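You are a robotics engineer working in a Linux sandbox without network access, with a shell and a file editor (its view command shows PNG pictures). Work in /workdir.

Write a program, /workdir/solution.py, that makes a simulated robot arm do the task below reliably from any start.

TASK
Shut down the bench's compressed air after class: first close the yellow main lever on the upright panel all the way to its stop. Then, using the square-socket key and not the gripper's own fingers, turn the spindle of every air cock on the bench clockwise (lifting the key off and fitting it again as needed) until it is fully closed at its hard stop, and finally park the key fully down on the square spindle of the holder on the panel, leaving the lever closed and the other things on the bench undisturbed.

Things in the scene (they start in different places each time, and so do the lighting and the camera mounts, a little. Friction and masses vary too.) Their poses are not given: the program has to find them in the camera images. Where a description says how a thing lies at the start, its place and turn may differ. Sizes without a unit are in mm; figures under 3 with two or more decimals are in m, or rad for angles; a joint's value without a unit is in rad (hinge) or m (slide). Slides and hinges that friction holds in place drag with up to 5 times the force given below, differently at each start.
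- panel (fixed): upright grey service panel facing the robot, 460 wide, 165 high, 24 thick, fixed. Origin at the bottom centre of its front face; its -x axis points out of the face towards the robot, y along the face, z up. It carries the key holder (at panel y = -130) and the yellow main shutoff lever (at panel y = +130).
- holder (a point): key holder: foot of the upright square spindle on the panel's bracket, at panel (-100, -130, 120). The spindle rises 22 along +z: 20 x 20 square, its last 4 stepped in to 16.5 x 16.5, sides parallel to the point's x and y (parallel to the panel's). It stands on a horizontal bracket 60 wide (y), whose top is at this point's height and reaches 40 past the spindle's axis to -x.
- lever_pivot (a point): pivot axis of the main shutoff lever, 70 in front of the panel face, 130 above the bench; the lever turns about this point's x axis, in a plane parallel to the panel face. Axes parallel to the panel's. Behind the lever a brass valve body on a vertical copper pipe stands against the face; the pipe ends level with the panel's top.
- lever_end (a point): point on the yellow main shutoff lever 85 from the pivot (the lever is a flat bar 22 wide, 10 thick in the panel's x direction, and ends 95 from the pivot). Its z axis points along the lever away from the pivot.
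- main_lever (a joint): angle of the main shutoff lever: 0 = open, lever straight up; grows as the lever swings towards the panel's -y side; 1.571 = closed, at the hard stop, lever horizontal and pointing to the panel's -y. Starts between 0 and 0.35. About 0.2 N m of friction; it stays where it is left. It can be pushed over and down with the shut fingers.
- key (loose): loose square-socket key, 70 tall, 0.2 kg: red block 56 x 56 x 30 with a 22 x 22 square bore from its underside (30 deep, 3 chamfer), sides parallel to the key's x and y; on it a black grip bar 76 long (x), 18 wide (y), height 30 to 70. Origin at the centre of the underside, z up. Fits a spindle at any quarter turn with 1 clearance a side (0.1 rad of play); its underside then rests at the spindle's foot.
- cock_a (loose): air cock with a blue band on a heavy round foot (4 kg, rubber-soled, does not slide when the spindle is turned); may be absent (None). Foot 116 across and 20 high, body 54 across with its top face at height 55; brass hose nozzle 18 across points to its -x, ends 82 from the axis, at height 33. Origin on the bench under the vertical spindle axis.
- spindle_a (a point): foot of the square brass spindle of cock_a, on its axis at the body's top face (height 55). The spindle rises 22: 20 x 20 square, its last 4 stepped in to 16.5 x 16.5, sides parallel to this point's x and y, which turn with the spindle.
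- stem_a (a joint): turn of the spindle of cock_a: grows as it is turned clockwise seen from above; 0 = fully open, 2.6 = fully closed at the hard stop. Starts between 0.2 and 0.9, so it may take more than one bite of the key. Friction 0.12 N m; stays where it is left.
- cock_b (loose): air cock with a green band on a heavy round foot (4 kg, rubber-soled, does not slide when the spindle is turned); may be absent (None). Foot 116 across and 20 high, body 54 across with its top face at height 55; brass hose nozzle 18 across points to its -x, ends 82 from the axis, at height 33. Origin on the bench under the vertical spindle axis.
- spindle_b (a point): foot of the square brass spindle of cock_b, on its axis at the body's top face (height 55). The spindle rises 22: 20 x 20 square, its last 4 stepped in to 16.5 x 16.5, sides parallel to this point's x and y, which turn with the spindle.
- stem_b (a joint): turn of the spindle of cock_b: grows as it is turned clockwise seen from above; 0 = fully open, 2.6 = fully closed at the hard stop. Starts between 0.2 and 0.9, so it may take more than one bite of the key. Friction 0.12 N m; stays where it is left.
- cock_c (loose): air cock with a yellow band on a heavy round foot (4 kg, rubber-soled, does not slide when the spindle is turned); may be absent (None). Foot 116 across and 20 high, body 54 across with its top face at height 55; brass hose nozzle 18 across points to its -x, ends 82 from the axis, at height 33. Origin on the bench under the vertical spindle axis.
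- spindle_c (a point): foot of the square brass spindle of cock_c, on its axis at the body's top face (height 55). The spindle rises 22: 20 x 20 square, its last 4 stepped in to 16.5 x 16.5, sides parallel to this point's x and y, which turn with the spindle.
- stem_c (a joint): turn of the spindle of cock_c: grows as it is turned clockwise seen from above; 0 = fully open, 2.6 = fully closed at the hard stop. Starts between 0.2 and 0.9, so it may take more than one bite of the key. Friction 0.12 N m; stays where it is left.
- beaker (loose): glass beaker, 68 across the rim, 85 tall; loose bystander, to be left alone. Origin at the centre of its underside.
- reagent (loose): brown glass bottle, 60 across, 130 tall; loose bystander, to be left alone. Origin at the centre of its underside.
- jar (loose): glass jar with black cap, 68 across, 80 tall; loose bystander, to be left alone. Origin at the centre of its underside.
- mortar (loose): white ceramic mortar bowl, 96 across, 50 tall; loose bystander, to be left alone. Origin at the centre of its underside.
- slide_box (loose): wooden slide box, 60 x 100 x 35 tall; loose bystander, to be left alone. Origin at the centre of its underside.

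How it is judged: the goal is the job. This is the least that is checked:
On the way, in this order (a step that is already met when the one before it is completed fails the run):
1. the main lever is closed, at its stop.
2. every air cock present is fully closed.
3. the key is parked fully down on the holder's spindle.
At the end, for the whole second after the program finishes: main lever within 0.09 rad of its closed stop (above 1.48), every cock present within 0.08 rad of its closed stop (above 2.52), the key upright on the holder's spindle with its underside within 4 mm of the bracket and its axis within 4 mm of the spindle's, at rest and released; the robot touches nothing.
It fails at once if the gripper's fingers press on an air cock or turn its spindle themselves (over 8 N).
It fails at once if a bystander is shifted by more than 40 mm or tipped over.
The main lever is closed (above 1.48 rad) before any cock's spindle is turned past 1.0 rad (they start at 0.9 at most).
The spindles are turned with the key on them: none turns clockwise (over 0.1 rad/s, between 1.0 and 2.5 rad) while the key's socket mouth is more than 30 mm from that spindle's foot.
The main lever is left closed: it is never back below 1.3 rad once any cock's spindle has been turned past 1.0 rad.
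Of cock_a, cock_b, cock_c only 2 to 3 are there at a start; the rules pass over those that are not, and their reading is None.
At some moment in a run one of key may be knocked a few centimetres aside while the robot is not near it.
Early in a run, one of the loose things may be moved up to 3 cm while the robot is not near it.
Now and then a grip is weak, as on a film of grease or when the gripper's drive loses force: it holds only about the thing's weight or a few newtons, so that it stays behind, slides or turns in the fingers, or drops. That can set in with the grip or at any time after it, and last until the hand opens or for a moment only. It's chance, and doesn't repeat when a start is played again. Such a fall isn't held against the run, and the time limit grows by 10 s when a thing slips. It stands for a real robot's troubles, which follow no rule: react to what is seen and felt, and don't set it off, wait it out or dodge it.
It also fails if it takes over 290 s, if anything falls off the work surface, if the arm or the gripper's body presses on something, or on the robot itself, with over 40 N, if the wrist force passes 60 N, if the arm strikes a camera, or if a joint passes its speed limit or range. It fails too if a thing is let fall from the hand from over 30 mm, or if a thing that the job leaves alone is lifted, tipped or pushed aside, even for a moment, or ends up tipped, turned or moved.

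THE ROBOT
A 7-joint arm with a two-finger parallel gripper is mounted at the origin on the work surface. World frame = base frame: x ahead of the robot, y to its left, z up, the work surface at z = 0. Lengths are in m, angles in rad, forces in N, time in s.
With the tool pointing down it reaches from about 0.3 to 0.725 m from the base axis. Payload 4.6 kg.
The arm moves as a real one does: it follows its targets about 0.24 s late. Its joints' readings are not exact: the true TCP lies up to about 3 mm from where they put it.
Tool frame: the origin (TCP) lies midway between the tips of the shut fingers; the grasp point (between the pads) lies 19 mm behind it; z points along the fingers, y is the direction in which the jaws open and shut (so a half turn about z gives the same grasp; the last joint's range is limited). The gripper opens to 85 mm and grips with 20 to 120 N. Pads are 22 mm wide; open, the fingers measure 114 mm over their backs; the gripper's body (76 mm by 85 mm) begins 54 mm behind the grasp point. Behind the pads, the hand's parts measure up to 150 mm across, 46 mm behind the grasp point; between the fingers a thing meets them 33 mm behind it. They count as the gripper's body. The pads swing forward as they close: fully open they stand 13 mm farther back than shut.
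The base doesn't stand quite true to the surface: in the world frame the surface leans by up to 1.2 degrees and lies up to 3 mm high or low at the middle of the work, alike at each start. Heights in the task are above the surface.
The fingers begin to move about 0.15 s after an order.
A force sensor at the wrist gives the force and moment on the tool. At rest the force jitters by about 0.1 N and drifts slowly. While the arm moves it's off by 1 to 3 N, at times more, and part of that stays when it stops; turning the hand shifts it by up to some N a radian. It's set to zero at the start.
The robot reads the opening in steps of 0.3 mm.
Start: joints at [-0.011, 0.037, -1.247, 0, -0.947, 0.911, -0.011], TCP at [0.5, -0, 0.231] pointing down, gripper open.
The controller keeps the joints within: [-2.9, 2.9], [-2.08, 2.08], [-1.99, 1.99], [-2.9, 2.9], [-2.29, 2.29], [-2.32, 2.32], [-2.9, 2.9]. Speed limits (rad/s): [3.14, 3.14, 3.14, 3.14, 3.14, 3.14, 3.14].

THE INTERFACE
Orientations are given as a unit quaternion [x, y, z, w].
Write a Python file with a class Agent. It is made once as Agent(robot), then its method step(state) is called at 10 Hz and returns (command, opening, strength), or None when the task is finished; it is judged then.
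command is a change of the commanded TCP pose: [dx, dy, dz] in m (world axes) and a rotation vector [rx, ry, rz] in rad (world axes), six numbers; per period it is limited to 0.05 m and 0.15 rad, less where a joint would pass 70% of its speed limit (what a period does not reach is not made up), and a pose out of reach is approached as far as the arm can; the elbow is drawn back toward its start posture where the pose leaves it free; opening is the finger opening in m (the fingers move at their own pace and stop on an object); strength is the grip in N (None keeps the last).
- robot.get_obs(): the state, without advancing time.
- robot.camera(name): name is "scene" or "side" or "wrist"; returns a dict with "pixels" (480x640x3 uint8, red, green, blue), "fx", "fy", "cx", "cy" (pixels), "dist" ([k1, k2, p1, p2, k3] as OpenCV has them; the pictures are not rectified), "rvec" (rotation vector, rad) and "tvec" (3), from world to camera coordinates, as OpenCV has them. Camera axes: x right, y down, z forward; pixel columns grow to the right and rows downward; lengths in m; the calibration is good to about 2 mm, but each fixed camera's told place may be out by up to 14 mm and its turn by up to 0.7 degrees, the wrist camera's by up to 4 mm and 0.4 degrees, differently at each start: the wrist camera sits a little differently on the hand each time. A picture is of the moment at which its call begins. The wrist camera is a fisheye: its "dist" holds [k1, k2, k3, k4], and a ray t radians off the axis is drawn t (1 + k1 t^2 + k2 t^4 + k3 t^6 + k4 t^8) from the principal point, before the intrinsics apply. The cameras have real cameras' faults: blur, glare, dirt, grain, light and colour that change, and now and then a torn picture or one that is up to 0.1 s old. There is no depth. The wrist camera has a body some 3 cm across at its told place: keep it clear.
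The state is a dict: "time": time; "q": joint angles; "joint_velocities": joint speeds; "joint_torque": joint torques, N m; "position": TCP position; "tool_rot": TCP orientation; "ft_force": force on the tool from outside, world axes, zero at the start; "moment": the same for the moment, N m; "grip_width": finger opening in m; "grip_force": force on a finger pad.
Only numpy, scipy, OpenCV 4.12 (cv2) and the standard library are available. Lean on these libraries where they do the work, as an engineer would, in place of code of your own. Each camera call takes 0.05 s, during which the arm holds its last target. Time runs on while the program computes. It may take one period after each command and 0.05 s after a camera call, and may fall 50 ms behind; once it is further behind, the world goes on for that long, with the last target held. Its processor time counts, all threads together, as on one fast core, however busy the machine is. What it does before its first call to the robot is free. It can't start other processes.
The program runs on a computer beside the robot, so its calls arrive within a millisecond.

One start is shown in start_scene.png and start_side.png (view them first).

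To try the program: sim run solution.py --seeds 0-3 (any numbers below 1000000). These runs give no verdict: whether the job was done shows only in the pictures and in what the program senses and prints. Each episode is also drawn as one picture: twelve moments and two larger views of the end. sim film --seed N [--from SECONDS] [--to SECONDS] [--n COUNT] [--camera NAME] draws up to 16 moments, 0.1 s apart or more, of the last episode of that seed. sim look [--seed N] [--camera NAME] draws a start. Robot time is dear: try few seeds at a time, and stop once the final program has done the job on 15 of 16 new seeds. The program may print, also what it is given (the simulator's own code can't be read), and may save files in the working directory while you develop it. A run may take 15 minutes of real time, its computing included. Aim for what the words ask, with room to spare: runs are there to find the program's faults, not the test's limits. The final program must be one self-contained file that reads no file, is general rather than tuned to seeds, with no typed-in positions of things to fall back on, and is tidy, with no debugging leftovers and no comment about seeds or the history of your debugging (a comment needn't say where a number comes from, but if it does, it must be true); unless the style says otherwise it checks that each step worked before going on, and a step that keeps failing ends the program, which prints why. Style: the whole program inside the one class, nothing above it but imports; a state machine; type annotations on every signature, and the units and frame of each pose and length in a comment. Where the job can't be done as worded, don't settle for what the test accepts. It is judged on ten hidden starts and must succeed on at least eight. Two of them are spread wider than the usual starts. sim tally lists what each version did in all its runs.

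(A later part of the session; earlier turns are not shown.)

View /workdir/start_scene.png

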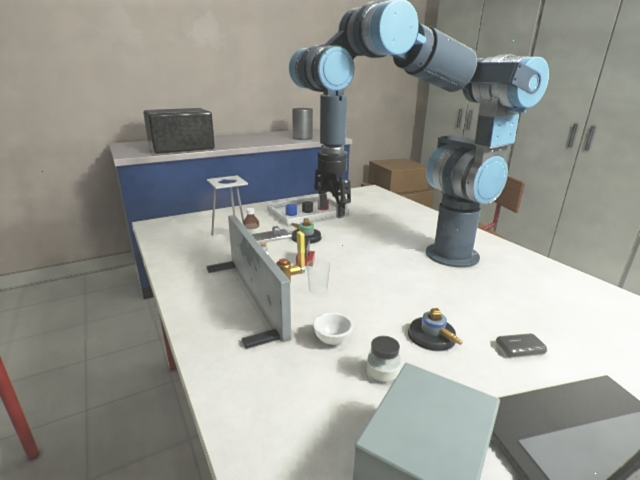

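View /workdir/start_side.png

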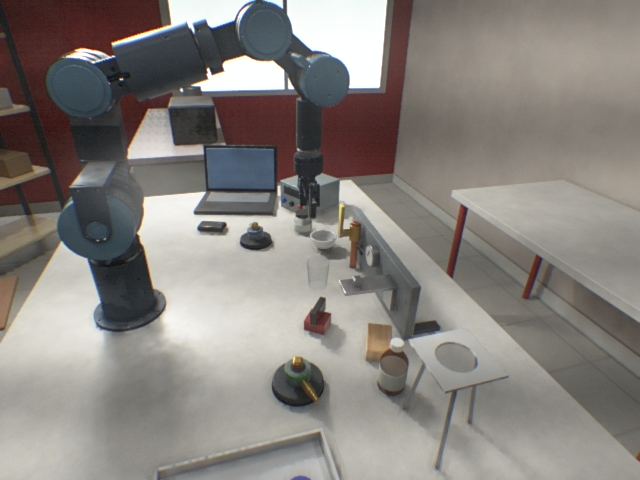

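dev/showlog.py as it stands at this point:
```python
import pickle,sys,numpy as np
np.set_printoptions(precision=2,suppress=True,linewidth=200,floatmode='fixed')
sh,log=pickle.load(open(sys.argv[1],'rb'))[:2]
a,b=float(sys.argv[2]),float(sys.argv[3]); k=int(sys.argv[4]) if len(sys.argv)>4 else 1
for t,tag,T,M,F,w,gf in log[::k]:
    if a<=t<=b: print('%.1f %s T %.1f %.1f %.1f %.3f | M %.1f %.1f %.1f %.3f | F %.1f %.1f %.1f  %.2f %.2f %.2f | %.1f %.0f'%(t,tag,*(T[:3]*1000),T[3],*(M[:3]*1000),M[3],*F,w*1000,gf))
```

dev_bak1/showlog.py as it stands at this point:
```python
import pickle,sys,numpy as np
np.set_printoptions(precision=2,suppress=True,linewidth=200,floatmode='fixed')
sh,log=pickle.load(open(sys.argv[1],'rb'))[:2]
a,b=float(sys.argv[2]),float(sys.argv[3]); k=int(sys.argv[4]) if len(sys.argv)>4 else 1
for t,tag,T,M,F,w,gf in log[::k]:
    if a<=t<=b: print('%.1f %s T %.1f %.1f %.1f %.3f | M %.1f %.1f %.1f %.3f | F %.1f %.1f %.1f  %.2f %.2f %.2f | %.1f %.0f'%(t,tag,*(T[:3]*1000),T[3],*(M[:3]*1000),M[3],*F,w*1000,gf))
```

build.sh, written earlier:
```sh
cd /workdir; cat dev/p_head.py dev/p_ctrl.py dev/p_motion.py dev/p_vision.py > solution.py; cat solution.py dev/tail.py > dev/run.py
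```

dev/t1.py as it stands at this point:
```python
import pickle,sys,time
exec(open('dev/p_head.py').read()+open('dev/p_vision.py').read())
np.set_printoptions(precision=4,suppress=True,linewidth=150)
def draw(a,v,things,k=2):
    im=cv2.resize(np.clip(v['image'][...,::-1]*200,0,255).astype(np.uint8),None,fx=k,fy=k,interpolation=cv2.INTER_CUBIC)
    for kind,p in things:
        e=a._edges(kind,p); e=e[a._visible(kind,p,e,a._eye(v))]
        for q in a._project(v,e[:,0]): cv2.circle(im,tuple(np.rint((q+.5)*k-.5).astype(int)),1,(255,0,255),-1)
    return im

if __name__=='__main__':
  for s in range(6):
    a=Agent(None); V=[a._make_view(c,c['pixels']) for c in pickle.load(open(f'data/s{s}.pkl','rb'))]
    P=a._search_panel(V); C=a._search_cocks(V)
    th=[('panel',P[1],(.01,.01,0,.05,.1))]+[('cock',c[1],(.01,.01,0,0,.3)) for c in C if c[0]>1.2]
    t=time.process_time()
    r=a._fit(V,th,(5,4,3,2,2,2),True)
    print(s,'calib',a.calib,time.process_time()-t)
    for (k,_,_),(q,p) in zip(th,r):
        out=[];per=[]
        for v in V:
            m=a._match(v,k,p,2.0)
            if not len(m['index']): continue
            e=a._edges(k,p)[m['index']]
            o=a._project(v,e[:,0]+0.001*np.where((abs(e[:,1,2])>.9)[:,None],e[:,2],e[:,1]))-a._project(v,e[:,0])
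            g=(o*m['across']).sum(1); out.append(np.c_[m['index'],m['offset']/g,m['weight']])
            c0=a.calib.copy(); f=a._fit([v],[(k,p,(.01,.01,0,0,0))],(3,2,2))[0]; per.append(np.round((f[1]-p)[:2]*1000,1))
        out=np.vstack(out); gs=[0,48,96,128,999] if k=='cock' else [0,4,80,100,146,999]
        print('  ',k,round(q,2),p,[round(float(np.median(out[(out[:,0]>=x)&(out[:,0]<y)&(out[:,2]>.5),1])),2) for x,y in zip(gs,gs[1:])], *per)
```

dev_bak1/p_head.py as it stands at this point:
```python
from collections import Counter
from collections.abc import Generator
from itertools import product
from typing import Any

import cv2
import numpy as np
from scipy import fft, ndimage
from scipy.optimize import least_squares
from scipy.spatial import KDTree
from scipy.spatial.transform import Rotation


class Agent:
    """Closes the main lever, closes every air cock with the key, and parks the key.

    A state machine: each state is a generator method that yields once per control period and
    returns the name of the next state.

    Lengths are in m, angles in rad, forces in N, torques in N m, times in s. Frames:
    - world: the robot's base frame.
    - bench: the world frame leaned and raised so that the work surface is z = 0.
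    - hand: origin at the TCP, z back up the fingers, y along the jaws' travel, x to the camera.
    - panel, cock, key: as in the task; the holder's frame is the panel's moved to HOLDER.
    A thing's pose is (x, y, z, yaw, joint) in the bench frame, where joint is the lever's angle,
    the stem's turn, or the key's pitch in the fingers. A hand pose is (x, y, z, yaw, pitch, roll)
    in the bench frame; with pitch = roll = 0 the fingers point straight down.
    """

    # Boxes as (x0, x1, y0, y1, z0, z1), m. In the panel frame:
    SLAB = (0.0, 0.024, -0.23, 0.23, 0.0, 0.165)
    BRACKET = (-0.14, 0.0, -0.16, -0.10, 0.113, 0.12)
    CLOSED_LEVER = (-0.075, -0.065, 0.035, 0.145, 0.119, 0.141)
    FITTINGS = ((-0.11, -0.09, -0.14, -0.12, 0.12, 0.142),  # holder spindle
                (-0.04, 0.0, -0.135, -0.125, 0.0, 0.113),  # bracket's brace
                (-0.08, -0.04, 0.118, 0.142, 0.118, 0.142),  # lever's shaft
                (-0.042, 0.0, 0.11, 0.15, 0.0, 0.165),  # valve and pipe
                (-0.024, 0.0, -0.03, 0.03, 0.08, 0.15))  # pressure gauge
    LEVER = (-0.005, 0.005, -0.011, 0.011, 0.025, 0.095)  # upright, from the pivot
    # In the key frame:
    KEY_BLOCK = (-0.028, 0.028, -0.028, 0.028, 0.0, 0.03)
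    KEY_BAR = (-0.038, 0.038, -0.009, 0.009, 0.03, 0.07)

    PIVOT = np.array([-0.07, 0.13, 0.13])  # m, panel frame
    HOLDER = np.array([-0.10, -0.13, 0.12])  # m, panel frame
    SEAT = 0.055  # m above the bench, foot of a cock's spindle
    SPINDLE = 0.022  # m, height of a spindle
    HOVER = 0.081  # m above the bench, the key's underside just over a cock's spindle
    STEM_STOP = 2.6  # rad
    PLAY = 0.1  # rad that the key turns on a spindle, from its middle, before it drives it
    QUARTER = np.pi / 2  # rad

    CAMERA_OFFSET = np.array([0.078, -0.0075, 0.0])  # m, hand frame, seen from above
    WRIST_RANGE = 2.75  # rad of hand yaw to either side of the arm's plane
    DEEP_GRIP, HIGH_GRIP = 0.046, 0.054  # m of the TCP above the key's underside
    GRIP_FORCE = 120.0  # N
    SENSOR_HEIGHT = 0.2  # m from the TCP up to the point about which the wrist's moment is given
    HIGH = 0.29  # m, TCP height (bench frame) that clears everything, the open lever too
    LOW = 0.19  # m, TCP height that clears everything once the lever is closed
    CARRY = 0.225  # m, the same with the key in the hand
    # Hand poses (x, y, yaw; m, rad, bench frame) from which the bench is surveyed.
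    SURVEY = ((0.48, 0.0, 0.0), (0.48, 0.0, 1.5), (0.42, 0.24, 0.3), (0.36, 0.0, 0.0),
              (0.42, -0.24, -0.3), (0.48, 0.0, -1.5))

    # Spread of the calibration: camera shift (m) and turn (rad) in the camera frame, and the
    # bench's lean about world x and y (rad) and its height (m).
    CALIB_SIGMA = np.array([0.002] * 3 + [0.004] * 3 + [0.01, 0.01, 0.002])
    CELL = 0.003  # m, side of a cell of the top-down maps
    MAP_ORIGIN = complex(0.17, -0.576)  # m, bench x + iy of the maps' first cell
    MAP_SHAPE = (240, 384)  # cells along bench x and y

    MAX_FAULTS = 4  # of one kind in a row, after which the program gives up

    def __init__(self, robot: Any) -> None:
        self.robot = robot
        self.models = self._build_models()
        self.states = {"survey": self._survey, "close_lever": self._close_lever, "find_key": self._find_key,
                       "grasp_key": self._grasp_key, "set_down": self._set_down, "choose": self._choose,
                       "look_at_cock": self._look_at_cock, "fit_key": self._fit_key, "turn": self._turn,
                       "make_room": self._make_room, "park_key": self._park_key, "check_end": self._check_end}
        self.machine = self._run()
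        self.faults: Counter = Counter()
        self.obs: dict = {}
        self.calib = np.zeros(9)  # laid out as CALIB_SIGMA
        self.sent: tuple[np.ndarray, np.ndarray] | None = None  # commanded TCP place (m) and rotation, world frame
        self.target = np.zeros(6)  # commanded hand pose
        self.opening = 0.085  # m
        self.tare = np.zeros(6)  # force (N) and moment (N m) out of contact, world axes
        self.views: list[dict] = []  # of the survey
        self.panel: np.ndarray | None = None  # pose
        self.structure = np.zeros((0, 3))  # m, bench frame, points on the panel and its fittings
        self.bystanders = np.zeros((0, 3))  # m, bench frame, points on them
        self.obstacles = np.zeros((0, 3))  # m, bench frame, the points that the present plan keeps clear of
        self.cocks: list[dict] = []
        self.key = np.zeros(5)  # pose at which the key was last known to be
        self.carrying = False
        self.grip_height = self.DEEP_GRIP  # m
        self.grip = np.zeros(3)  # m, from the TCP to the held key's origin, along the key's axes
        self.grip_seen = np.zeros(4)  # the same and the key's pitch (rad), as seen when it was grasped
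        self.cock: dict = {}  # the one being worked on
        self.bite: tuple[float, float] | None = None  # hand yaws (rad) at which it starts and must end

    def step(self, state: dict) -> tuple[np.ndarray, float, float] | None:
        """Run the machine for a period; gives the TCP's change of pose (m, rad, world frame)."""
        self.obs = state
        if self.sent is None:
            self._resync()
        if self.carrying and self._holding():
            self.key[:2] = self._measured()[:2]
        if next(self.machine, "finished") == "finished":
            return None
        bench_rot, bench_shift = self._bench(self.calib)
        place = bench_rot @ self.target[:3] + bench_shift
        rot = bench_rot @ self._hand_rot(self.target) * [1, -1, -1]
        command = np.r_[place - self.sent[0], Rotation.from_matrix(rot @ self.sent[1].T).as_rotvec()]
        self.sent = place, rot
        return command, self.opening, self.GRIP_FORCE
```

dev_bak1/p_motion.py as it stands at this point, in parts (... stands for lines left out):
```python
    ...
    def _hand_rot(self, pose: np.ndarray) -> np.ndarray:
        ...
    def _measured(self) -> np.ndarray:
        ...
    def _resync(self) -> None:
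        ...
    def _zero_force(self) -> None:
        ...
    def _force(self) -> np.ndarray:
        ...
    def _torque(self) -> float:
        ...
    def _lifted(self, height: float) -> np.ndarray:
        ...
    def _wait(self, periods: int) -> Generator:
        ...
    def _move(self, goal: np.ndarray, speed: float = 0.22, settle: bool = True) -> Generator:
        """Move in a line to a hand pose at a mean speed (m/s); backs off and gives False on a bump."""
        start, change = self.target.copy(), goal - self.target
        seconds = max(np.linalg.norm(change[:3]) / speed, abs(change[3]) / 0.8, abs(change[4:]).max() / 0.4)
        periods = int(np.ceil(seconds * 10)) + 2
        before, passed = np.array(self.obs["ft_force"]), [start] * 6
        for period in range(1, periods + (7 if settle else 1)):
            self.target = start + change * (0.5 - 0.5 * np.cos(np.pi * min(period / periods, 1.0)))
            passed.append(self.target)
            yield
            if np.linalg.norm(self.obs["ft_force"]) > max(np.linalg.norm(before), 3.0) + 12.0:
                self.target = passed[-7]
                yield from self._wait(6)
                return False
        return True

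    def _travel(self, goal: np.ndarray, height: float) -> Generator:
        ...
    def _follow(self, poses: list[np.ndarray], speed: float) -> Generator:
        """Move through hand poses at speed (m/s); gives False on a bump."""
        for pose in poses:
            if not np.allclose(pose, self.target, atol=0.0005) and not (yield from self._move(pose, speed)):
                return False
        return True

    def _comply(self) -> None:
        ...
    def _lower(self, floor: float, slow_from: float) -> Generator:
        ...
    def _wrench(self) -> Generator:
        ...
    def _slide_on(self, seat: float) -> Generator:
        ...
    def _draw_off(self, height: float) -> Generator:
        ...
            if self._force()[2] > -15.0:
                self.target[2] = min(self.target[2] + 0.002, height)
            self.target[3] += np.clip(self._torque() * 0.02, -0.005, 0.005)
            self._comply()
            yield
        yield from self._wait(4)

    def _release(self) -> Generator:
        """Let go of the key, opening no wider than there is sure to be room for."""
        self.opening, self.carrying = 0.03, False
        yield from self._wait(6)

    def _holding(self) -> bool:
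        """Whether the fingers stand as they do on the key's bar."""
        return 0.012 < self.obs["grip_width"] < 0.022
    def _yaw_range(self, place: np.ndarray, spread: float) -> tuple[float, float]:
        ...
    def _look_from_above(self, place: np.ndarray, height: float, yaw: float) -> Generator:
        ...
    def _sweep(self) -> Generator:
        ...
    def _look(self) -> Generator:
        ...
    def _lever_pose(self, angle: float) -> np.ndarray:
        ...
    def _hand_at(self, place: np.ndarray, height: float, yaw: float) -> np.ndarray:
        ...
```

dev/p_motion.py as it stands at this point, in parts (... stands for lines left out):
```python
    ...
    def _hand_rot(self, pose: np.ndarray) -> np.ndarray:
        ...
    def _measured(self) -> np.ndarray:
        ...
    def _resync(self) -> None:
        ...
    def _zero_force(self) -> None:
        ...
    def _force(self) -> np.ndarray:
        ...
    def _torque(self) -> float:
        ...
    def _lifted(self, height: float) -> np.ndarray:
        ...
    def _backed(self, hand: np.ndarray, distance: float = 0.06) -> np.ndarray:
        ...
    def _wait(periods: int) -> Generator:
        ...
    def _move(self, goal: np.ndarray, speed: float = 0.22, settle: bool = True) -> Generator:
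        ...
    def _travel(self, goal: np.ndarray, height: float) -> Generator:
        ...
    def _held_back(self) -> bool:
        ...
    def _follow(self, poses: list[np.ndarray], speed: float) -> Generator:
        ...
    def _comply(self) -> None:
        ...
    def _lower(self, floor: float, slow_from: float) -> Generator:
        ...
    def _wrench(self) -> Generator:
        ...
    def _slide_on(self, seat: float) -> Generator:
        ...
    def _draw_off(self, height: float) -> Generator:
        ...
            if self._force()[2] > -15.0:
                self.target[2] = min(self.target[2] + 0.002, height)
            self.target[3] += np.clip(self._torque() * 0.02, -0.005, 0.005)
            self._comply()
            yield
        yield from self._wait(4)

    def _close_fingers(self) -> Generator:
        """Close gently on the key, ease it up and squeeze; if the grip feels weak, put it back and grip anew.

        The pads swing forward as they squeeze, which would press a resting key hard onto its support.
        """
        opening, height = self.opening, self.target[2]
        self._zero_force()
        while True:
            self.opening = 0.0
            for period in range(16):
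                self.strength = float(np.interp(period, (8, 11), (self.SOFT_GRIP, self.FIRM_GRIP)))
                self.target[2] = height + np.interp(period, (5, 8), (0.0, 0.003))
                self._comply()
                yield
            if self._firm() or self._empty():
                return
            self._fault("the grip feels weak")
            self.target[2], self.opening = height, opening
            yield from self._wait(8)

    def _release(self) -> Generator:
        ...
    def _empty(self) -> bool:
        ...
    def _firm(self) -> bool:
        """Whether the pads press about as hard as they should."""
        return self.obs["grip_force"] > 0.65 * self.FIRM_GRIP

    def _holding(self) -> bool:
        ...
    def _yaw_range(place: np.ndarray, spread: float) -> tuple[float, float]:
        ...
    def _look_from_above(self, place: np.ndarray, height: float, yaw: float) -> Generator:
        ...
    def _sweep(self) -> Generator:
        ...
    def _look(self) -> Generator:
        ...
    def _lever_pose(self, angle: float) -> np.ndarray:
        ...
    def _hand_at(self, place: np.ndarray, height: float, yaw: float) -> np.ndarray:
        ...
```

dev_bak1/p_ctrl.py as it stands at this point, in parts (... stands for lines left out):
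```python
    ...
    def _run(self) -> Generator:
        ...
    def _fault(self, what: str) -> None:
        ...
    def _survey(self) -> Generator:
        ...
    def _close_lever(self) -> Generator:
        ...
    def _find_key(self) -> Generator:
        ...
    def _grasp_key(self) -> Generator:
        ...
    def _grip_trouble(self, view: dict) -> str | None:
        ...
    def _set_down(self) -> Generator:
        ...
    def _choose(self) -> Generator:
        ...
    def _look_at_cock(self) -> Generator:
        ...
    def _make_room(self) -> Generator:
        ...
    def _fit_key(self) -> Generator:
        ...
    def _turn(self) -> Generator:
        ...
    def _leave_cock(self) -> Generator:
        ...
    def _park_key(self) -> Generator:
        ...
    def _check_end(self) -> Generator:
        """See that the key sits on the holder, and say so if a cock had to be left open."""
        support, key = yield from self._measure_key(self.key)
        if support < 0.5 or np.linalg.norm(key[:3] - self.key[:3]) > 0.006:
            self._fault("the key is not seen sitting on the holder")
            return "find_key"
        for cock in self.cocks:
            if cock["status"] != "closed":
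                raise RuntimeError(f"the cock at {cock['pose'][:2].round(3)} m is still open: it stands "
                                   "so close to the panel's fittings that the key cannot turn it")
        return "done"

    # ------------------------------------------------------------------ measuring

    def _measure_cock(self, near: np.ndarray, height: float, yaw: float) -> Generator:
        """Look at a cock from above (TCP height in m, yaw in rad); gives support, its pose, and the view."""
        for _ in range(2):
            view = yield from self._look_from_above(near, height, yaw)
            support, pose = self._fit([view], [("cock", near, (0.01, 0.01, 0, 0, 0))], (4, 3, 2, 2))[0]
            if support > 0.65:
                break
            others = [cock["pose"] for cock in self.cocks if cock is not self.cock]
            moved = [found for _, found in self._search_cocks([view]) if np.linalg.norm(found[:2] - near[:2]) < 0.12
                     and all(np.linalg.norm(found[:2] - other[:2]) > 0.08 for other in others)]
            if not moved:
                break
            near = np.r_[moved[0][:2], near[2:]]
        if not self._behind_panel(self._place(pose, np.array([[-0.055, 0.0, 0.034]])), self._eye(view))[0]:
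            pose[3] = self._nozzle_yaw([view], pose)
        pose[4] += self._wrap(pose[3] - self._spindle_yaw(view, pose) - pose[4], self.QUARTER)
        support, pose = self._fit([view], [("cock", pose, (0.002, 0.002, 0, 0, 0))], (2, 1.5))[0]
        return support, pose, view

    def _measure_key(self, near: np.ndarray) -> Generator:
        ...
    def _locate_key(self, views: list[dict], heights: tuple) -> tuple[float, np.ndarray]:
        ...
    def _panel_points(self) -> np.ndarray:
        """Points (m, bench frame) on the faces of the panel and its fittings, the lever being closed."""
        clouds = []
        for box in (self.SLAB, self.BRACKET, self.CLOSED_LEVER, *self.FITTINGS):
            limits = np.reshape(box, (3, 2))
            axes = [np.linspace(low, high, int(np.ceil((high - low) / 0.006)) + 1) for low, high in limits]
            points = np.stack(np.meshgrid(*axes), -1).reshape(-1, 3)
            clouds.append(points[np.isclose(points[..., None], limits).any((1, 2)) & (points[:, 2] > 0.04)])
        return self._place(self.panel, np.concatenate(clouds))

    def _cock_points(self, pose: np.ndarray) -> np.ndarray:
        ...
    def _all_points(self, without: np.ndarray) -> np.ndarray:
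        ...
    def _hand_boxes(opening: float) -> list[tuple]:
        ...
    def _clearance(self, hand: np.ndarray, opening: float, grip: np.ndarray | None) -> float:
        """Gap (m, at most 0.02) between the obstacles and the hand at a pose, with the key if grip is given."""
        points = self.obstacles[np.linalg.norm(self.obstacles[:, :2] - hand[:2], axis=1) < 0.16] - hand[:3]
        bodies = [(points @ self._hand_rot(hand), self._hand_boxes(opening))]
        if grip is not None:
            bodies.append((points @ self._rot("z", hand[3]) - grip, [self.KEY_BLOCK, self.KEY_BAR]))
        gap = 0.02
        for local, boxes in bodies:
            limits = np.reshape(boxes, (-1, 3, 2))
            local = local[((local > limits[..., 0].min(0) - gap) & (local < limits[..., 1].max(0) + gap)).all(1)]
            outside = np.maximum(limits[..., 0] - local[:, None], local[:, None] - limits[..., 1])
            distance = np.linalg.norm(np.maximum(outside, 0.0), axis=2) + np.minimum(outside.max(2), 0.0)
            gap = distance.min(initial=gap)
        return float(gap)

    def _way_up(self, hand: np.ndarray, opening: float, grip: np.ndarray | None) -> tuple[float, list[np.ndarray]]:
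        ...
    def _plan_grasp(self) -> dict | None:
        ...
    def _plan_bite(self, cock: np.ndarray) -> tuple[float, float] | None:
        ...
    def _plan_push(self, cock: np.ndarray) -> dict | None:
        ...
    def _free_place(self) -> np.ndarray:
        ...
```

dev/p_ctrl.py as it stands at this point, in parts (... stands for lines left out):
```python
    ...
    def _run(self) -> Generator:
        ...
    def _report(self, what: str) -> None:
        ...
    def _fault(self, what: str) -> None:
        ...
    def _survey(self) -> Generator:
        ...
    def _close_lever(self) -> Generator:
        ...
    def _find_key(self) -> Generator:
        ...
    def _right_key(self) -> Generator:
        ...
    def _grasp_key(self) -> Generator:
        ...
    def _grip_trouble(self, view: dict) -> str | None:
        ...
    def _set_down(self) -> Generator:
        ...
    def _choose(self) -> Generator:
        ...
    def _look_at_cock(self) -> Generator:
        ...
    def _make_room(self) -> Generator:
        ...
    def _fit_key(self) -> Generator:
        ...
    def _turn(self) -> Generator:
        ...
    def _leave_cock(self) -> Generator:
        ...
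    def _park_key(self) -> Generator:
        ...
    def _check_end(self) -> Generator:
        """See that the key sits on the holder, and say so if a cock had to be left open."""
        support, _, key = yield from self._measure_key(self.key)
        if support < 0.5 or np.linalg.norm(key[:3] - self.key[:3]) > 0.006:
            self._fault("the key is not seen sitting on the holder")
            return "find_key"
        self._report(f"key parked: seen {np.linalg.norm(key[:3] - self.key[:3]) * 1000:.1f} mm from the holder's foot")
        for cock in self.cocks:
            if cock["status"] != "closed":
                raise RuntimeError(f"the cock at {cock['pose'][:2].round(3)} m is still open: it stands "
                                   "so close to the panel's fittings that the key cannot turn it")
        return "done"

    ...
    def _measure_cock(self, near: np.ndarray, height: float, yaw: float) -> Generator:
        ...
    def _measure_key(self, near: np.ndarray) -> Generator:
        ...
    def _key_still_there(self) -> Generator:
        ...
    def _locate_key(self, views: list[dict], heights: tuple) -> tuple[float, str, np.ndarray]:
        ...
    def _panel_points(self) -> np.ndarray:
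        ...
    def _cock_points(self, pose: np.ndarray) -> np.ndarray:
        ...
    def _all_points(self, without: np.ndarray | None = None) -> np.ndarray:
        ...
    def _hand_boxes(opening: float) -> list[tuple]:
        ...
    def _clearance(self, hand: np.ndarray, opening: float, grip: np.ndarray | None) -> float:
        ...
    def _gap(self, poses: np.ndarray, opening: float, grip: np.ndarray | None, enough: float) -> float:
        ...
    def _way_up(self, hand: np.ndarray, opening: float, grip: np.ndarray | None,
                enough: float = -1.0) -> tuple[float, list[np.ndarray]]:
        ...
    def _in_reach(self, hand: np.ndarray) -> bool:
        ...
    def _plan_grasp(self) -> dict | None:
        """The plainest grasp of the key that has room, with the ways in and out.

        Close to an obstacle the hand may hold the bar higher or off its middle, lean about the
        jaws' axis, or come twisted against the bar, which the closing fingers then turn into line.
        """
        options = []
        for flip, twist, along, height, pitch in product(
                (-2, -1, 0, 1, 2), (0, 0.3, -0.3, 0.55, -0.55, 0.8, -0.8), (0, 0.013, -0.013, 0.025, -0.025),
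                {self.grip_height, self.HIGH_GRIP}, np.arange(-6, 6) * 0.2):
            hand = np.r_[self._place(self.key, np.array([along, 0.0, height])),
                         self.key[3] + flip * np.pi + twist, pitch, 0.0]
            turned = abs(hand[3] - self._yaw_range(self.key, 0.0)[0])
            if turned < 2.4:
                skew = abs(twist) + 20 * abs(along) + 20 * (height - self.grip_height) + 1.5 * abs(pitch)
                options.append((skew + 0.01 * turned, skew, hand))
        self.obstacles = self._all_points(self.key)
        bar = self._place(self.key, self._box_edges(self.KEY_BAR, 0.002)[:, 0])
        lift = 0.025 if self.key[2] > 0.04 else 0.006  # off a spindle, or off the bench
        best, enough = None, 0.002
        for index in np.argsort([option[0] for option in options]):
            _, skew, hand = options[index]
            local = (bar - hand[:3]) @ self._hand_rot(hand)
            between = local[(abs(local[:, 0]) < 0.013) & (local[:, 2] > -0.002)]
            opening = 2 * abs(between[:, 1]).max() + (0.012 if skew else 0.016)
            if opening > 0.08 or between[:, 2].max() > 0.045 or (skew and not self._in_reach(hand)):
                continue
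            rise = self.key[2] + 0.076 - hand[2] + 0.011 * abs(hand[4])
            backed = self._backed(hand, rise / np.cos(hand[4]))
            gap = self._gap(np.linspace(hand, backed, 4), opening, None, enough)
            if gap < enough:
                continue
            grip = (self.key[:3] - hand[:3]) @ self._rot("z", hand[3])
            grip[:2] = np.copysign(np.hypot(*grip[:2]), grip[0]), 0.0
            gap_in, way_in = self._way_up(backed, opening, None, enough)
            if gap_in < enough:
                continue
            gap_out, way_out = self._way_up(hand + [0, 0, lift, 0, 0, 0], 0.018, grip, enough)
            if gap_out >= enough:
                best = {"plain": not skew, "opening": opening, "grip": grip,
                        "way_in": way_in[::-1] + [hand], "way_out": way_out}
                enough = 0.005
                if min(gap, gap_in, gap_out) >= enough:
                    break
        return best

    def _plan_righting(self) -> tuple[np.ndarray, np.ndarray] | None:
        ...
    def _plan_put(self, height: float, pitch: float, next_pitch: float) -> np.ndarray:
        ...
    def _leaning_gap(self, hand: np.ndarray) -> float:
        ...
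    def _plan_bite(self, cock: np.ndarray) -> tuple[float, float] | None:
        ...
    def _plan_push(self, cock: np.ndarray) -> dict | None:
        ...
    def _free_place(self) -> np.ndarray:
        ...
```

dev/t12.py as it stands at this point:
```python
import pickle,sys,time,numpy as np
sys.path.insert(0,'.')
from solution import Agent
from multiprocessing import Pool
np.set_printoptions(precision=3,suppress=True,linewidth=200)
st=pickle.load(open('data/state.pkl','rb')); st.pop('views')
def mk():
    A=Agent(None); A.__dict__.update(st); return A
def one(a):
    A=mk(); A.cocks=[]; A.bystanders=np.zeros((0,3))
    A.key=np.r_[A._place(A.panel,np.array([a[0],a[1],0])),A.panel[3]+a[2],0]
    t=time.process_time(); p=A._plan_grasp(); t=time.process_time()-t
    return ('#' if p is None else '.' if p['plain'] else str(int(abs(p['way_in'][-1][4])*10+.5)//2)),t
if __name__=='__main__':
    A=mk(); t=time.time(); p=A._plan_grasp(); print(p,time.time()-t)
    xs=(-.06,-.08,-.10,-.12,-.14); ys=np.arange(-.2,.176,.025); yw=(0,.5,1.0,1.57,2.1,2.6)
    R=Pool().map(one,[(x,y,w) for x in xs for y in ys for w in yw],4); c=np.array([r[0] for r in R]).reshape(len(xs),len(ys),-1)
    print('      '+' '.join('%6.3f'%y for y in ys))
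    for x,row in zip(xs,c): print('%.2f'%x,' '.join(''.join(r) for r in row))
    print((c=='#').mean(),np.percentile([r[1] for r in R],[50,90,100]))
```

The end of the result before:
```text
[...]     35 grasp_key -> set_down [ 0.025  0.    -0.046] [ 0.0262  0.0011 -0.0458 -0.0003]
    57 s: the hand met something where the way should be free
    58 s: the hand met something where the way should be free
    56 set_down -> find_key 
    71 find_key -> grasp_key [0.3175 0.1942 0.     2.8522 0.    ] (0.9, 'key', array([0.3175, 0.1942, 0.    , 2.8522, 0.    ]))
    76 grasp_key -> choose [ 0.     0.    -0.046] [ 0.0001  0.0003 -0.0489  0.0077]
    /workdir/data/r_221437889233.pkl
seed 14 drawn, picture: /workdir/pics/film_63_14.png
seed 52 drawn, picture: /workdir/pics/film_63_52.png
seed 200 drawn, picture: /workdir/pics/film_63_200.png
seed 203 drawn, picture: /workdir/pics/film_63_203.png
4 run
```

```bash
cd /workdir && python3 dev/showlog.py data/r_221437889233.pkl 52 61 2; sim film --seed 203 --from 54 --to 60 --n 12 --camera side
```

```text
52.1 grasp_key T 538.3 29.8 46.0 0.228 | M 538.4 29.8 46.0 0.228 | F 0.2 0.4 -0.5  -0.10 0.35 -0.02 | 43.0 0
52.3 grasp_key T 538.3 29.8 46.0 0.228 | M 538.4 29.8 46.0 0.228 | F 0.1 0.4 -0.4  -0.11 0.36 -0.02 | 43.0 0
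52.5 grasp_key T 538.0 29.6 46.0 0.228 | M 538.4 29.5 46.1 0.229 | F -18.6 -11.7 16.3  -1.62 1.48 -0.54 | 30.0 25
52.7 grasp_key T 537.3 29.1 46.0 0.228 | M 538.4 29.4 46.1 0.230 | F -16.0 -9.6 14.9  -1.34 1.20 -0.38 | 30.0 25
52.9 grasp_key T 536.7 28.8 48.0 0.228 | M 538.1 29.3 46.2 0.230 | F -8.8 -4.6 7.4  -0.71 0.91 0.00 | 29.7 24
53.1 grasp_key T 536.4 28.7 49.0 0.228 | M 537.0 29.5 46.5 0.230 | F -3.6 -0.9 -2.3  -0.33 1.16 0.08 | 29.3 21
53.3 grasp_key T 535.6 28.4 49.0 0.228 | M 535.4 29.6 47.0 0.230 | F -13.1 -5.3 -1.8  -0.87 2.62 0.11 | 24.8 76
53.5 grasp_key T 535.0 27.9 49.0 0.228 | M 534.0 28.3 47.0 0.231 | F -15.6 -9.7 -1.6  -1.66 3.05 -0.44 | 19.9 105
53.7 grasp_key T 534.3 27.5 49.0 0.228 | M 533.9 28.2 47.3 0.229 | F -9.2 -6.9 -3.8  -1.29 2.35 -0.41 | 19.9 103
53.9 grasp_key T 533.9 27.3 51.0 0.230 | M 531.9 27.7 46.8 0.232 | F -25.3 -10.8 5.2  -1.86 3.82 0.06 | 17.6 114
54.2 grasp_key T 533.6 27.1 52.0 0.230 | M 531.7 27.6 47.2 0.231 | F -15.0 -7.2 -4.5  -1.37 3.32 -0.04 | 17.3 111
54.4 grasp_key T 533.6 27.1 52.0 0.230 | M 531.7 27.2 48.9 0.231 | F -11.7 -7.6 -5.9  -1.55 2.92 -0.39 | 17.0 109
54.6 grasp_key T 534.3 27.5 52.0 0.229 | M 531.8 27.1 49.6 0.231 | F -10.7 -7.6 -5.9  -1.53 2.76 -0.43 | 17.0 109
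54.8 grasp_key T 537.6 29.4 52.0 0.228 | M 531.9 27.1 49.8 0.231 | F -13.6 -10.1 -6.7  -1.96 3.37 -0.63 | 17.0 110
55.0 grasp_key T 533.6 27.1 52.0 0.230 | M 532.1 27.2 49.0 0.229 | F -30.1 -24.6 2.3  -3.87 4.91 -1.78 | 17.0 116
55.2 grasp_key T 533.6 27.1 52.0 0.230 | M 532.6 26.5 48.7 0.231 | F -25.5 -17.7 1.3  -2.74 4.28 -0.94 | 17.0 117
55.4 grasp_key T 533.6 27.1 52.0 0.230 | M 531.8 27.1 49.8 0.231 | F -12.8 -9.9 -6.9  -1.93 3.26 -0.64 | 17.0 109
55.6 set_down T 533.6 27.1 56.2 0.230 | M 531.8 27.1 50.1 0.231 | F -10.8 -8.2 -6.4  -1.64 2.82 -0.53 | 17.0 109
56.1 set_down T 533.6 27.1 87.7 0.230 | M 531.8 27.2 51.1 0.231 | F -12.4 -9.9 -7.4  -2.00 3.20 -0.76 | 17.0 109
56.3 set_down T 533.6 27.1 138.5 0.230 | M 532.0 26.8 66.8 0.229 | F -12.6 -11.9 -8.5  -2.20 3.19 -0.99 | 17.0 108
56.5 set_down T 533.6 27.1 52.0 0.230 | M 532.7 27.0 103.9 0.229 | F -1.7 -5.1 -12.8  -1.22 2.37 -0.46 | 14.0 119
56.7 set_down T 533.6 27.1 52.0 0.230 | M 535.1 27.8 100.2 0.231 | F -1.7 -1.5 -2.0  -0.50 0.95 -0.17 | 14.0 119
56.9 set_down T 533.6 27.1 52.0 0.230 | M 533.7 27.7 90.5 0.230 | F 0.6 0.4 -3.2  -0.20 0.75 -0.03 | 14.0 119
57.1 set_down T 533.6 27.1 67.3 0.230 | M 533.7 27.3 89.0 0.230 | F 0.1 0.2 -3.0  -0.18 0.74 -0.01 | 14.0 119
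57.3 set_down T 533.6 27.1 108.4 0.230 | M 533.8 27.3 93.9 0.227 | F 0.0 0.4 -3.8  -0.20 0.78 -0.02 | 14.0 119
57.5 set_down T 533.6 27.1 162.2 0.230 | M 532.9 27.0 119.2 0.229 | F 1.2 -3.3 -14.7  -1.11 2.09 -0.46 | 14.0 117
57.7 set_down T 533.6 27.1 52.0 0.230 | M 532.5 25.1 162.2 0.230 | F -8.0 -13.4 -6.5  -2.89 2.86 -1.50 | 14.0 123
57.9 set_down T 533.6 27.1 52.0 0.230 | M 533.7 24.1 160.0 0.230 | F -9.9 -17.6 1.8  -3.32 1.92 -2.23 | 14.0 125
58.1 set_down T 533.6 27.1 52.0 0.230 | M 533.1 24.4 151.2 0.230 | F -10.8 -16.4 1.7  -3.06 2.07 -1.92 | 14.0 125
58.3 set_down T 533.6 27.1 66.3 0.230 | M 533.1 24.3 149.6 0.230 | F -9.4 -16.5 1.5  -3.06 1.96 -1.99 | 14.0 125
58.5 set_down T 533.6 27.1 105.2 0.230 | M 532.4 25.2 153.3 0.229 | F -7.4 -11.6 -6.6  -2.53 2.70 -1.29 | 14.0 124
58.7 set_down T 533.6 27.1 158.5 0.230 | M 532.6 24.9 177.1 0.229 | F -0.3 -15.3 -12.8  -3.57 2.17 -1.98 | 14.0 123
58.9 set_down T 533.6 27.1 211.8 0.230 | M 534.3 25.8 221.8 0.229 | F 1.9 -4.9 -4.8  -1.10 0.68 -0.62 | 14.0 124
59.1 set_down T 533.6 27.1 250.7 0.230 | M 534.5 26.4 274.1 0.229 | F 0.8 -2.7 -3.6  -0.68 0.64 -0.34 | 14.0 124
59.3 set_down T 533.6 27.1 265.0 0.230 | M 534.1 27.0 321.7 0.230 | F 0.0 0.4 -2.0  -0.19 0.69 -0.03 | 14.0 124
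59.5 set_down T 524.2 33.8 265.0 0.206 | M 533.6 27.0 351.1 0.230 | F 0.5 0.3 -2.5  -0.18 0.65 -0.01 | 14.0 124
59.7 set_down T 497.5 52.6 265.0 0.139 | M 530.1 30.3 360.4 0.220 | F 0.4 -0.2 -1.9  -0.21 0.68 -0.06 | 14.0 124
59.9 set_down T 457.5 80.8 265.0 0.039 | M 513.4 43.3 361.8 0.178 | F -0.5 0.1 -3.2  -0.20 0.67 -0.05 | 14.0 124
60.1 set_down T 410.3 114.1 265.0 -0.080 | M 480.6 67.6 360.2 0.102 | F 0.4 -0.4 -3.0  -0.10 0.70 -0.02 | 14.0 124
60.3 set_down T 363.1 147.3 265.0 -0.198 | M 436.9 96.8 357.5 0.002 | F 0.3 0.8 -3.7  -0.02 0.75 -0.01 | 14.0 124
60.5 set_down T 323.1 175.5 265.0 -0.298 | M 392.2 127.2 357.9 -0.114 | F 1.0 0.3 -2.9  0.08 0.74 -0.01 | 14.0 124
60.7 set_down T 296.4 194.4 265.0 -0.365 | M 350.7 157.6 359.4 -0.227 | F -0.0 0.0 -4.0  0.18 0.72 0.01 | 14.0 124
60.9 set_down T 287.0 201.0 265.0 -0.389 | M 316.2 181.5 360.8 -0.316 | F -0.1 -0.6 -3.2  0.24 0.78 -0.01 | 14.0 124
picture: /workdir/pics/part_2_203.png
```

View /workdir/pics/part_2_203.png

```bash
cd /workdir && sed -n 46,152p dev/p_ctrl.py
```

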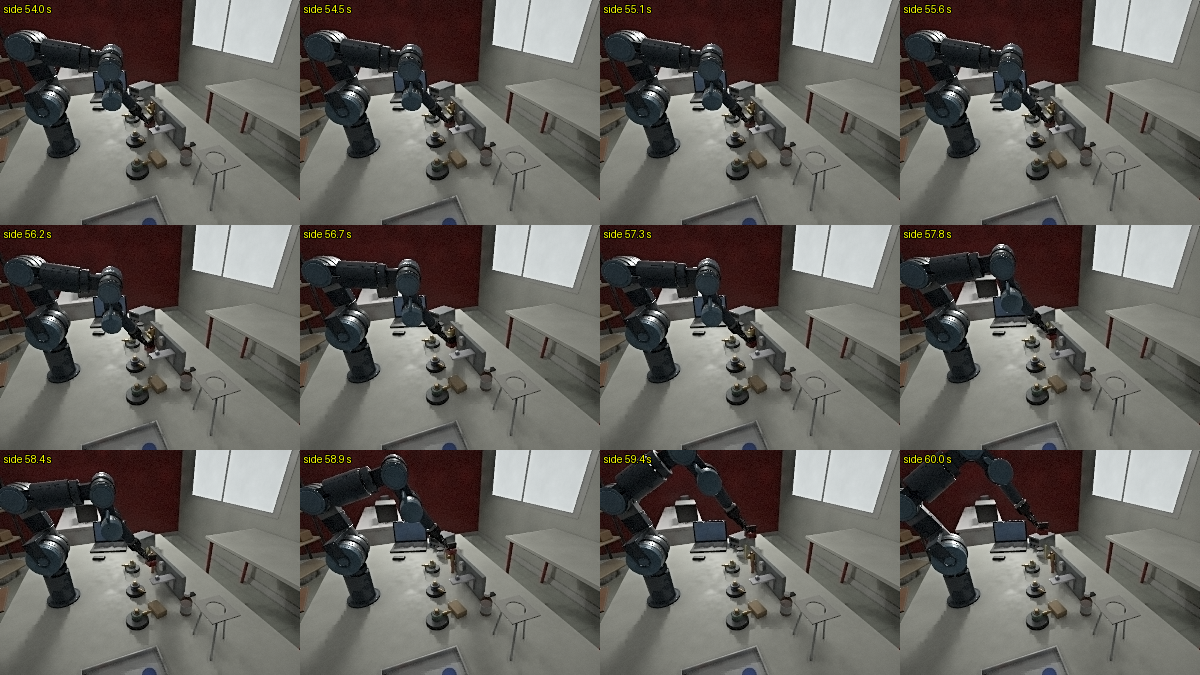

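```text
            hand = np.r_[cock["pose"][:2], self.SEAT + self.DEEP_GRIP, yaw, 0.0, 0.0]
            if self._clearance(hand, 0.018, None) < 0.006:  # the knuckles must pass over the fittings
                self.grip_height = self.HIGH_GRIP
        self.bystanders = self._search_bystanders(self.views)
        return "close_lever"

    def _close_lever(self) -> Generator:
        """Push the lever over and down with the shut fingers until its stop is felt, then look at it."""
        self.opening = 0.0
        angle, drag = self.panel[4] - 0.25, [0.0]
        yield from self._travel(self._lever_pose(angle), self.HIGH - 0.03)
        if (yield from self._move(self._lever_pose(angle), 0.08)):
            self._zero_force()
            while angle < 1.72:
                push = np.linalg.norm(self._force())
                if 1.25 < angle < 1.44:
                    drag.append(push)
                if push > (np.median(drag) + 8.0 if angle >= 1.44 else 35.0):
                    break
                angle += 0.045 if angle < 1.36 else 0.012 if angle < 1.48 else 0.005
                self.target = self._lever_pose(angle)
                yield
        yield from self._move(self._lifted(self.target[2] + 0.04), settle=False)
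        front = self._place(self.panel, self.PIVOT + [-0.06, -0.05, 0.0])
        view = yield from self._look_from_above(front, self.LOW if angle > 1.48 else self.HIGH, self.panel[3])
        self.panel[4] = self._lever_angle([view], self.panel)
        self.panel[4] = self._fit([view], [("panel", self.panel, (0, 0, 0, 0, 0.1))], (3, 2))[0][1][4]
        if not (1.48 < angle < 1.72 and self.panel[4] > 1.46):
            self._fault("the lever did not reach its stop")
            return "close_lever"
        self._report(f"lever closed: stop felt, seen at {self.panel[4]:.2f} rad; {len(self.cocks)} cocks to close")
        return "find_key"

    def _find_key(self) -> Generator:
        """Measure the key where it was last known to be; if it is not there, search the whole bench."""
        self.opening, self.carrying = 0.04, False
        for _ in range(2):
            near = self.key
            support, kind, key = yield from self._measure_key(near)
            if support > 0.55:
                self.key, self.key_kind = key, kind
                if np.linalg.norm(key[:2] - near[:2]) < 0.03:
                    return "grasp_key" if kind == "key" else "right_key"
        self._fault("the key is not seen where it was expected")
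        views = yield from self._sweep()
        self.key = self._locate_key(views, (0.0, self.SEAT, self.HOLDER[2]))[2]
        return "find_key"

    def _right_key(self) -> Generator:
        """Take a toppled key by its block, swing it towards upright, and put it down in the open."""
        self._fault("the key lies toppled")
        plan = self._plan_righting()
        if plan is None:
            raise RuntimeError("the hand cannot get at the toppled key without hitting something")
        take, put = plan
        self.opening = 0.085
        yield from self._travel(self._backed(take), self.CARRY)
        reached = yield from self._move(self._backed(take), 0.1)
        if reached and (yield from self._key_still_there()) is not False and (yield from self._move(take, 0.03)):
            yield from self._close_fingers()
            yield from self._move(self._lifted(self.CARRY), 0.1, settle=False)
            if self.obs["grip_width"] > 0.045:
                yield from self._travel(put, self.CARRY)
                if (yield from self._move(put, 0.08)):
                    self._zero_force()
                    yield from self._lower(put[2] - 0.03, 0.0)
                self.key = np.r_[put[:2], 0.0, put[3], 0.0]
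        self.opening = 0.085
        yield from self._wait(10)
        yield from self._move(self._backed(self.target), 0.06, settle=False)
        return "find_key"

    def _grasp_key(self) -> Generator:
        """Take the key by its bar and lift it; a skew grasp only serves to move it into the open."""
        plan = self._plan_grasp()
        if plan is None:
            raise RuntimeError("the hand cannot get at the key without hitting something")
        self.opening = plan["opening"]
        yield from self._travel(plan["way_in"][0], max(self.LOW, plan["way_in"][0][2]))
        reached = yield from self._follow(plan["way_in"][:-1], 0.1 if plan["plain"] else 0.05)
        still = yield from self._key_still_there()
        speed = 0.007 if still is None else 0.03
        if not (reached and still is not False and (yield from self._move(plan["way_in"][-1], speed))):
            yield from self._follow(plan["way_in"][-2::-1], 0.08)
            self._fault("the key moved, or the way to it was not free")
            return "find_key"
        yield from self._close_fingers()
        self.grip, self.carrying = plan["grip"], True
        self.grip_seen = self._held_key((yield from self._look()))[1]
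        yield from self._draw_off(plan["way_out"][0][2])
        yield from self._follow(plan["way_out"], 0.12 if plan["plain"] else 0.05)
        if not plan["plain"] and self._holding():
            return "set_down"
        return self._grip_trouble((yield from self._look())) or "choose"

    def _grip_trouble(self, view: dict) -> str | None:
        """The state that mends the grip, if the key is not in the hand as it was grasped."""
        if self._empty():
            self._fault("the key left the hand")
            return "find_key"
        support, seen = self._held_key(view)
        if self._holding() and support > 0.45 and (abs(seen - self.grip_seen) < [0.003, 0.003, 0.005, 0.11]).all():
            return None
        self._fault("the grip is weak or the key shifted in it")
        self.grip[2] = min(self.grip[2], seen[2]) if support > 0.45 else -0.07
        return "set_down"
```

```bash
cd /workdir && python3 - <<'E'
def sub(f,a,b,n=1):
    s=open(f).read(); assert s.count(a)>=1,(f,a); open(f,'w').write(s.replace(a,b) if n==0 else s.replace(a,b,n))
c='dev/p_ctrl.py'; m='dev/p_motion.py'; h='dev/p_head.py'
sub(h,'''        command = np.r_[place - self.sent[0], Rotation.from_matrix(rot @ self.sent[1].T).as_rotvec()]
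        self.sent = place, rot
''','''        command = np.r_[place - self.sent[0], Rotation.from_matrix(rot @ self.sent[1].T).as_rotvec()]
        command /= max(1.0, np.linalg.norm(command[:3]) / self.MAX_STEP, np.linalg.norm(command[3:]) / self.MAX_TURN)
        self.sent = self.sent[0] + command[:3], Rotation.from_rotvec(command[3:]).as_matrix() @ self.sent[1]
''')
sub(h,'''    WRIST_RANGE =''','''    MAX_STEP, MAX_TURN = 0.037, 0.14  # m and rad per period, within what the controller passes on
    WRIST_RANGE =''')
sub(h,'''        self.carrying = False
''','''        self.carrying = False
        self.bumped = False  # since the lever was last seen closed
''')
sub(m,'''                self.target = passed[-7]
''','''                self.target, self.bumped = passed[-7], True
''')
sub(m,'''        """Move through hand poses at speed (m/s); gives False on a bump."""
        for pose in poses:
            if not np.allclose(pose, self.target, atol=0.0005) and not (yield from self._move(pose, speed)):
                return False
        return True
''','''        """Move through hand poses at speed (m/s); on a bump, goes back the way it came and gives False."""
        passed = [self.target.copy()]
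        for pose in poses:
            if np.allclose(pose, self.target, atol=0.0005):
                continue
            if not (yield from self._move(pose, speed)):
                for back in passed[::-1]:
                    yield from self._move(back, speed)
                return False
            passed.append(pose)
        return True
''')
sub(m,'''    def _close_fingers(self) -> Generator:
        """Close gently on the key, ease it up and squeeze; if the grip feels weak, put it back and grip anew.
''','''    def _close_fingers(self, strength: float) -> Generator:
        """Close gently on the key, ease it up and squeeze with strength (N); grips anew if that feels weak.
''')
sub(m,'(self.SOFT_GRIP, self.FIRM_GRIP)))','(self.SOFT_GRIP, strength)))')
sub(m,'> 0.65 * self.FIRM_GRIP','> 0.65 * self.strength')
sub(c,'''        front = self._place(self.panel, self.PIVOT + [-0.06, -0.05, 0.0])
        view = yield from self._look_from_above(front, self.LOW if angle > 1.48 else self.HIGH, self.panel[3])
        self.panel[4] = self._lever_angle([view], self.panel)
        self.panel[4] = self._fit([view], [("panel", self.panel, (0, 0, 0, 0, 0.1))], (3, 2))[0][1][4]
        if not (1.48 < angle < 1.72 and self.panel[4] > 1.46):
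''','''        closed = yield from self._lever_closed(self.LOW if angle > 1.48 else self.HIGH)
        if not (closed and 1.48 < angle < 1.72):
''')
sub(c,'''        self.opening, self.carrying = 0.04, False
''','''        self.opening, self.carrying = 0.04, False
        if self.bumped and not (yield from self._lever_closed(self.HIGH)):
            self._fault("the lever was knocked off its stop")
            return "close_lever"
''')
sub(c,'''    def _measure_cock(''','''    def _lever_closed(self, height: float) -> Generator:
        """Measure the lever from above with the TCP at height (m, bench frame); gives whether it is closed."""
        front = self._place(self.panel, self.PIVOT + [-0.06, -0.05, 0.0])
        view = yield from self._look_from_above(front, height, self.panel[3])
        self.panel[4] = self._lever_angle([view], self.panel)
        self.panel[4] = self._fit([view], [("panel", self.panel, (0, 0, 0, 0, 0.1))], (3, 2))[0][1][4]
        self.bumped = False
        return self.panel[4] > 1.48

    def _measure_cock(''')
sub(c,'''        self._report(f"key parked: seen {np.linalg.norm(key[:3] - self.key[:3]) * 1000:.1f} mm from the holder's foot")
''','''        if not (yield from self._lever_closed(self.HIGH if self.bumped else self.CARRY)):
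            self._fault("the lever was knocked off its stop")
            return "close_lever"
        self._report(f"key parked: seen {np.linalg.norm(key[:3] - self.key[:3]) * 1000:.1f} mm from the holder's foot; "
                     f"lever seen at {self.panel[4]:.2f} rad")
''')
sub(c,'"""See that the key sits on the holder, and say so if a cock had to be left open."""','"""See that the key sits on the holder and the lever is closed; say so if a cock was left open."""')
sub(c,'''            yield from self._close_fingers()
            yield from self._move(self._lifted(self.CARRY)''','''            yield from self._close_fingers(self.FIRM_GRIP)
            yield from self._move(self._lifted(self.CARRY)''')
s=open(c).read()
a=s.index('''        yield from self._travel(plan["way_in"][0], max('''); b=s.index('    def _grip_trouble')
s=s[:a]+'''        *way_in, hand = plan["way_in"]
        speed = 0.11 if plan["plain"] else 0.05
        yield from self._travel(way_in[0], way_in[0][2])
        if not (yield from self._follow(way_in, speed)):
            self._fault("the way to the key was not free")
            return "find_key"
        still = yield from self._key_still_there()
        if still is False or not (yield from self._follow([hand], 0.03 if still else 0.007)):
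            yield from self._follow(way_in[::-1], speed)
            self._fault("the key has moved")
            return "find_key"
        yield from self._close_fingers(self.FIRM_GRIP if plan["plain"] else 2 * self.SOFT_GRIP)
        self.grip, self.carrying = plan["grip"], True
        self.grip_seen = self._held_key((yield from self._look()))[1]
        yield from self._draw_off(plan["way_out"][0][2])
        given_way = self.target - plan["way_out"][0]
        if not (yield from self._follow([pose + given_way for pose in plan["way_out"]], speed)):
            yield from self._release(plan["opening"])
            yield from self._follow(way_in[::-1], speed)
            self._fault("the key caught on something on its way up")
            return "find_key"
        if not plan["plain"] and not self._empty():
            return "set_down"
        return self._grip_trouble((yield from self._look())) or "choose"

'''+s[b:]
a=s.index('''        bodies = [(points @ self._hand_rot'''); b=s.index('    def _gap(')
s=s[:a]+'''        gap = self._box_gap(points @ self._hand_rot(hand), self._hand_boxes(opening))
        if grip is not None:
            gap = min(gap, self._box_gap(points @ self._rot("z", hand[3]) - grip, [self.KEY_BLOCK, self.KEY_BAR]))
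        return gap

    @staticmethod
    def _box_gap(points: np.ndarray, boxes: list[tuple]) -> float:
        """Least distance (m, at most 0.02, negative inside) between points and boxes in the same frame."""
        limits = np.reshape(boxes, (-1, 3, 2))
        points = points[((points > limits[..., 0].min(0) - 0.02) & (points < limits[..., 1].max(0) + 0.02)).all(1)]
        outside = np.maximum(limits[..., 0] - points[:, None], points[:, None] - limits[..., 1])
        distance = np.linalg.norm(np.maximum(outside, 0.0), axis=2) + np.minimum(outside.max(2), 0.0)
        return float(distance.min(initial=0.02))

    def _swing_gap(self, hand: np.ndarray, grip: np.ndarray) -> float:
        """Least gap (m) of the key while the fingers of the hand at a pose turn it into line with them."""
        yaws = hand[3] - self._wrap(hand[3] - self.key[3], np.pi) * np.array([0.25, 0.5, 0.75])
        return min(self._box_gap((self.obstacles - hand[:3]) @ self._rot("z", yaw) - grip,
                                 [self.KEY_BLOCK, self.KEY_BAR]) for yaw in yaws)

'''+s[b:]
open(c,'w').write(s)
sub(c,'''            gap_in, way_in = self._way_up(backed, opening, None, enough)
''','''            if self._swing_gap(hand, grip) < 0.0:
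                continue
            gap_in, way_in = self._way_up(backed, opening, None, enough)
''')
sub(c,'(points[:, 2] > 0.04)','(points[:, 2] > 0.022)')
sub(m,'''    def _release(self) -> Generator:
        """Let go of the key, opening no wider than there is sure to be room for."""
        self.opening, self.carrying = 0.03, False''','''    def _release(self, opening: float = 0.03) -> Generator:
        """Let go of the key, opening (m) no wider than there is sure to be room for."""
        self.opening, self.carrying = opening, False''')
E
sh dev/build.sh; export OMP_NUM_THREADS=1 OPENBLAS_NUM_THREADS=1; python3 - <<'E'
exec(open('/workdir/dev/t12.py').read().split("if __name__")[0])
A=mk(); A.structure=A._panel_points(); t=time.time(); print(A._plan_grasp(),time.time()-t)
E
```

```text
None 2.554727554321289
```

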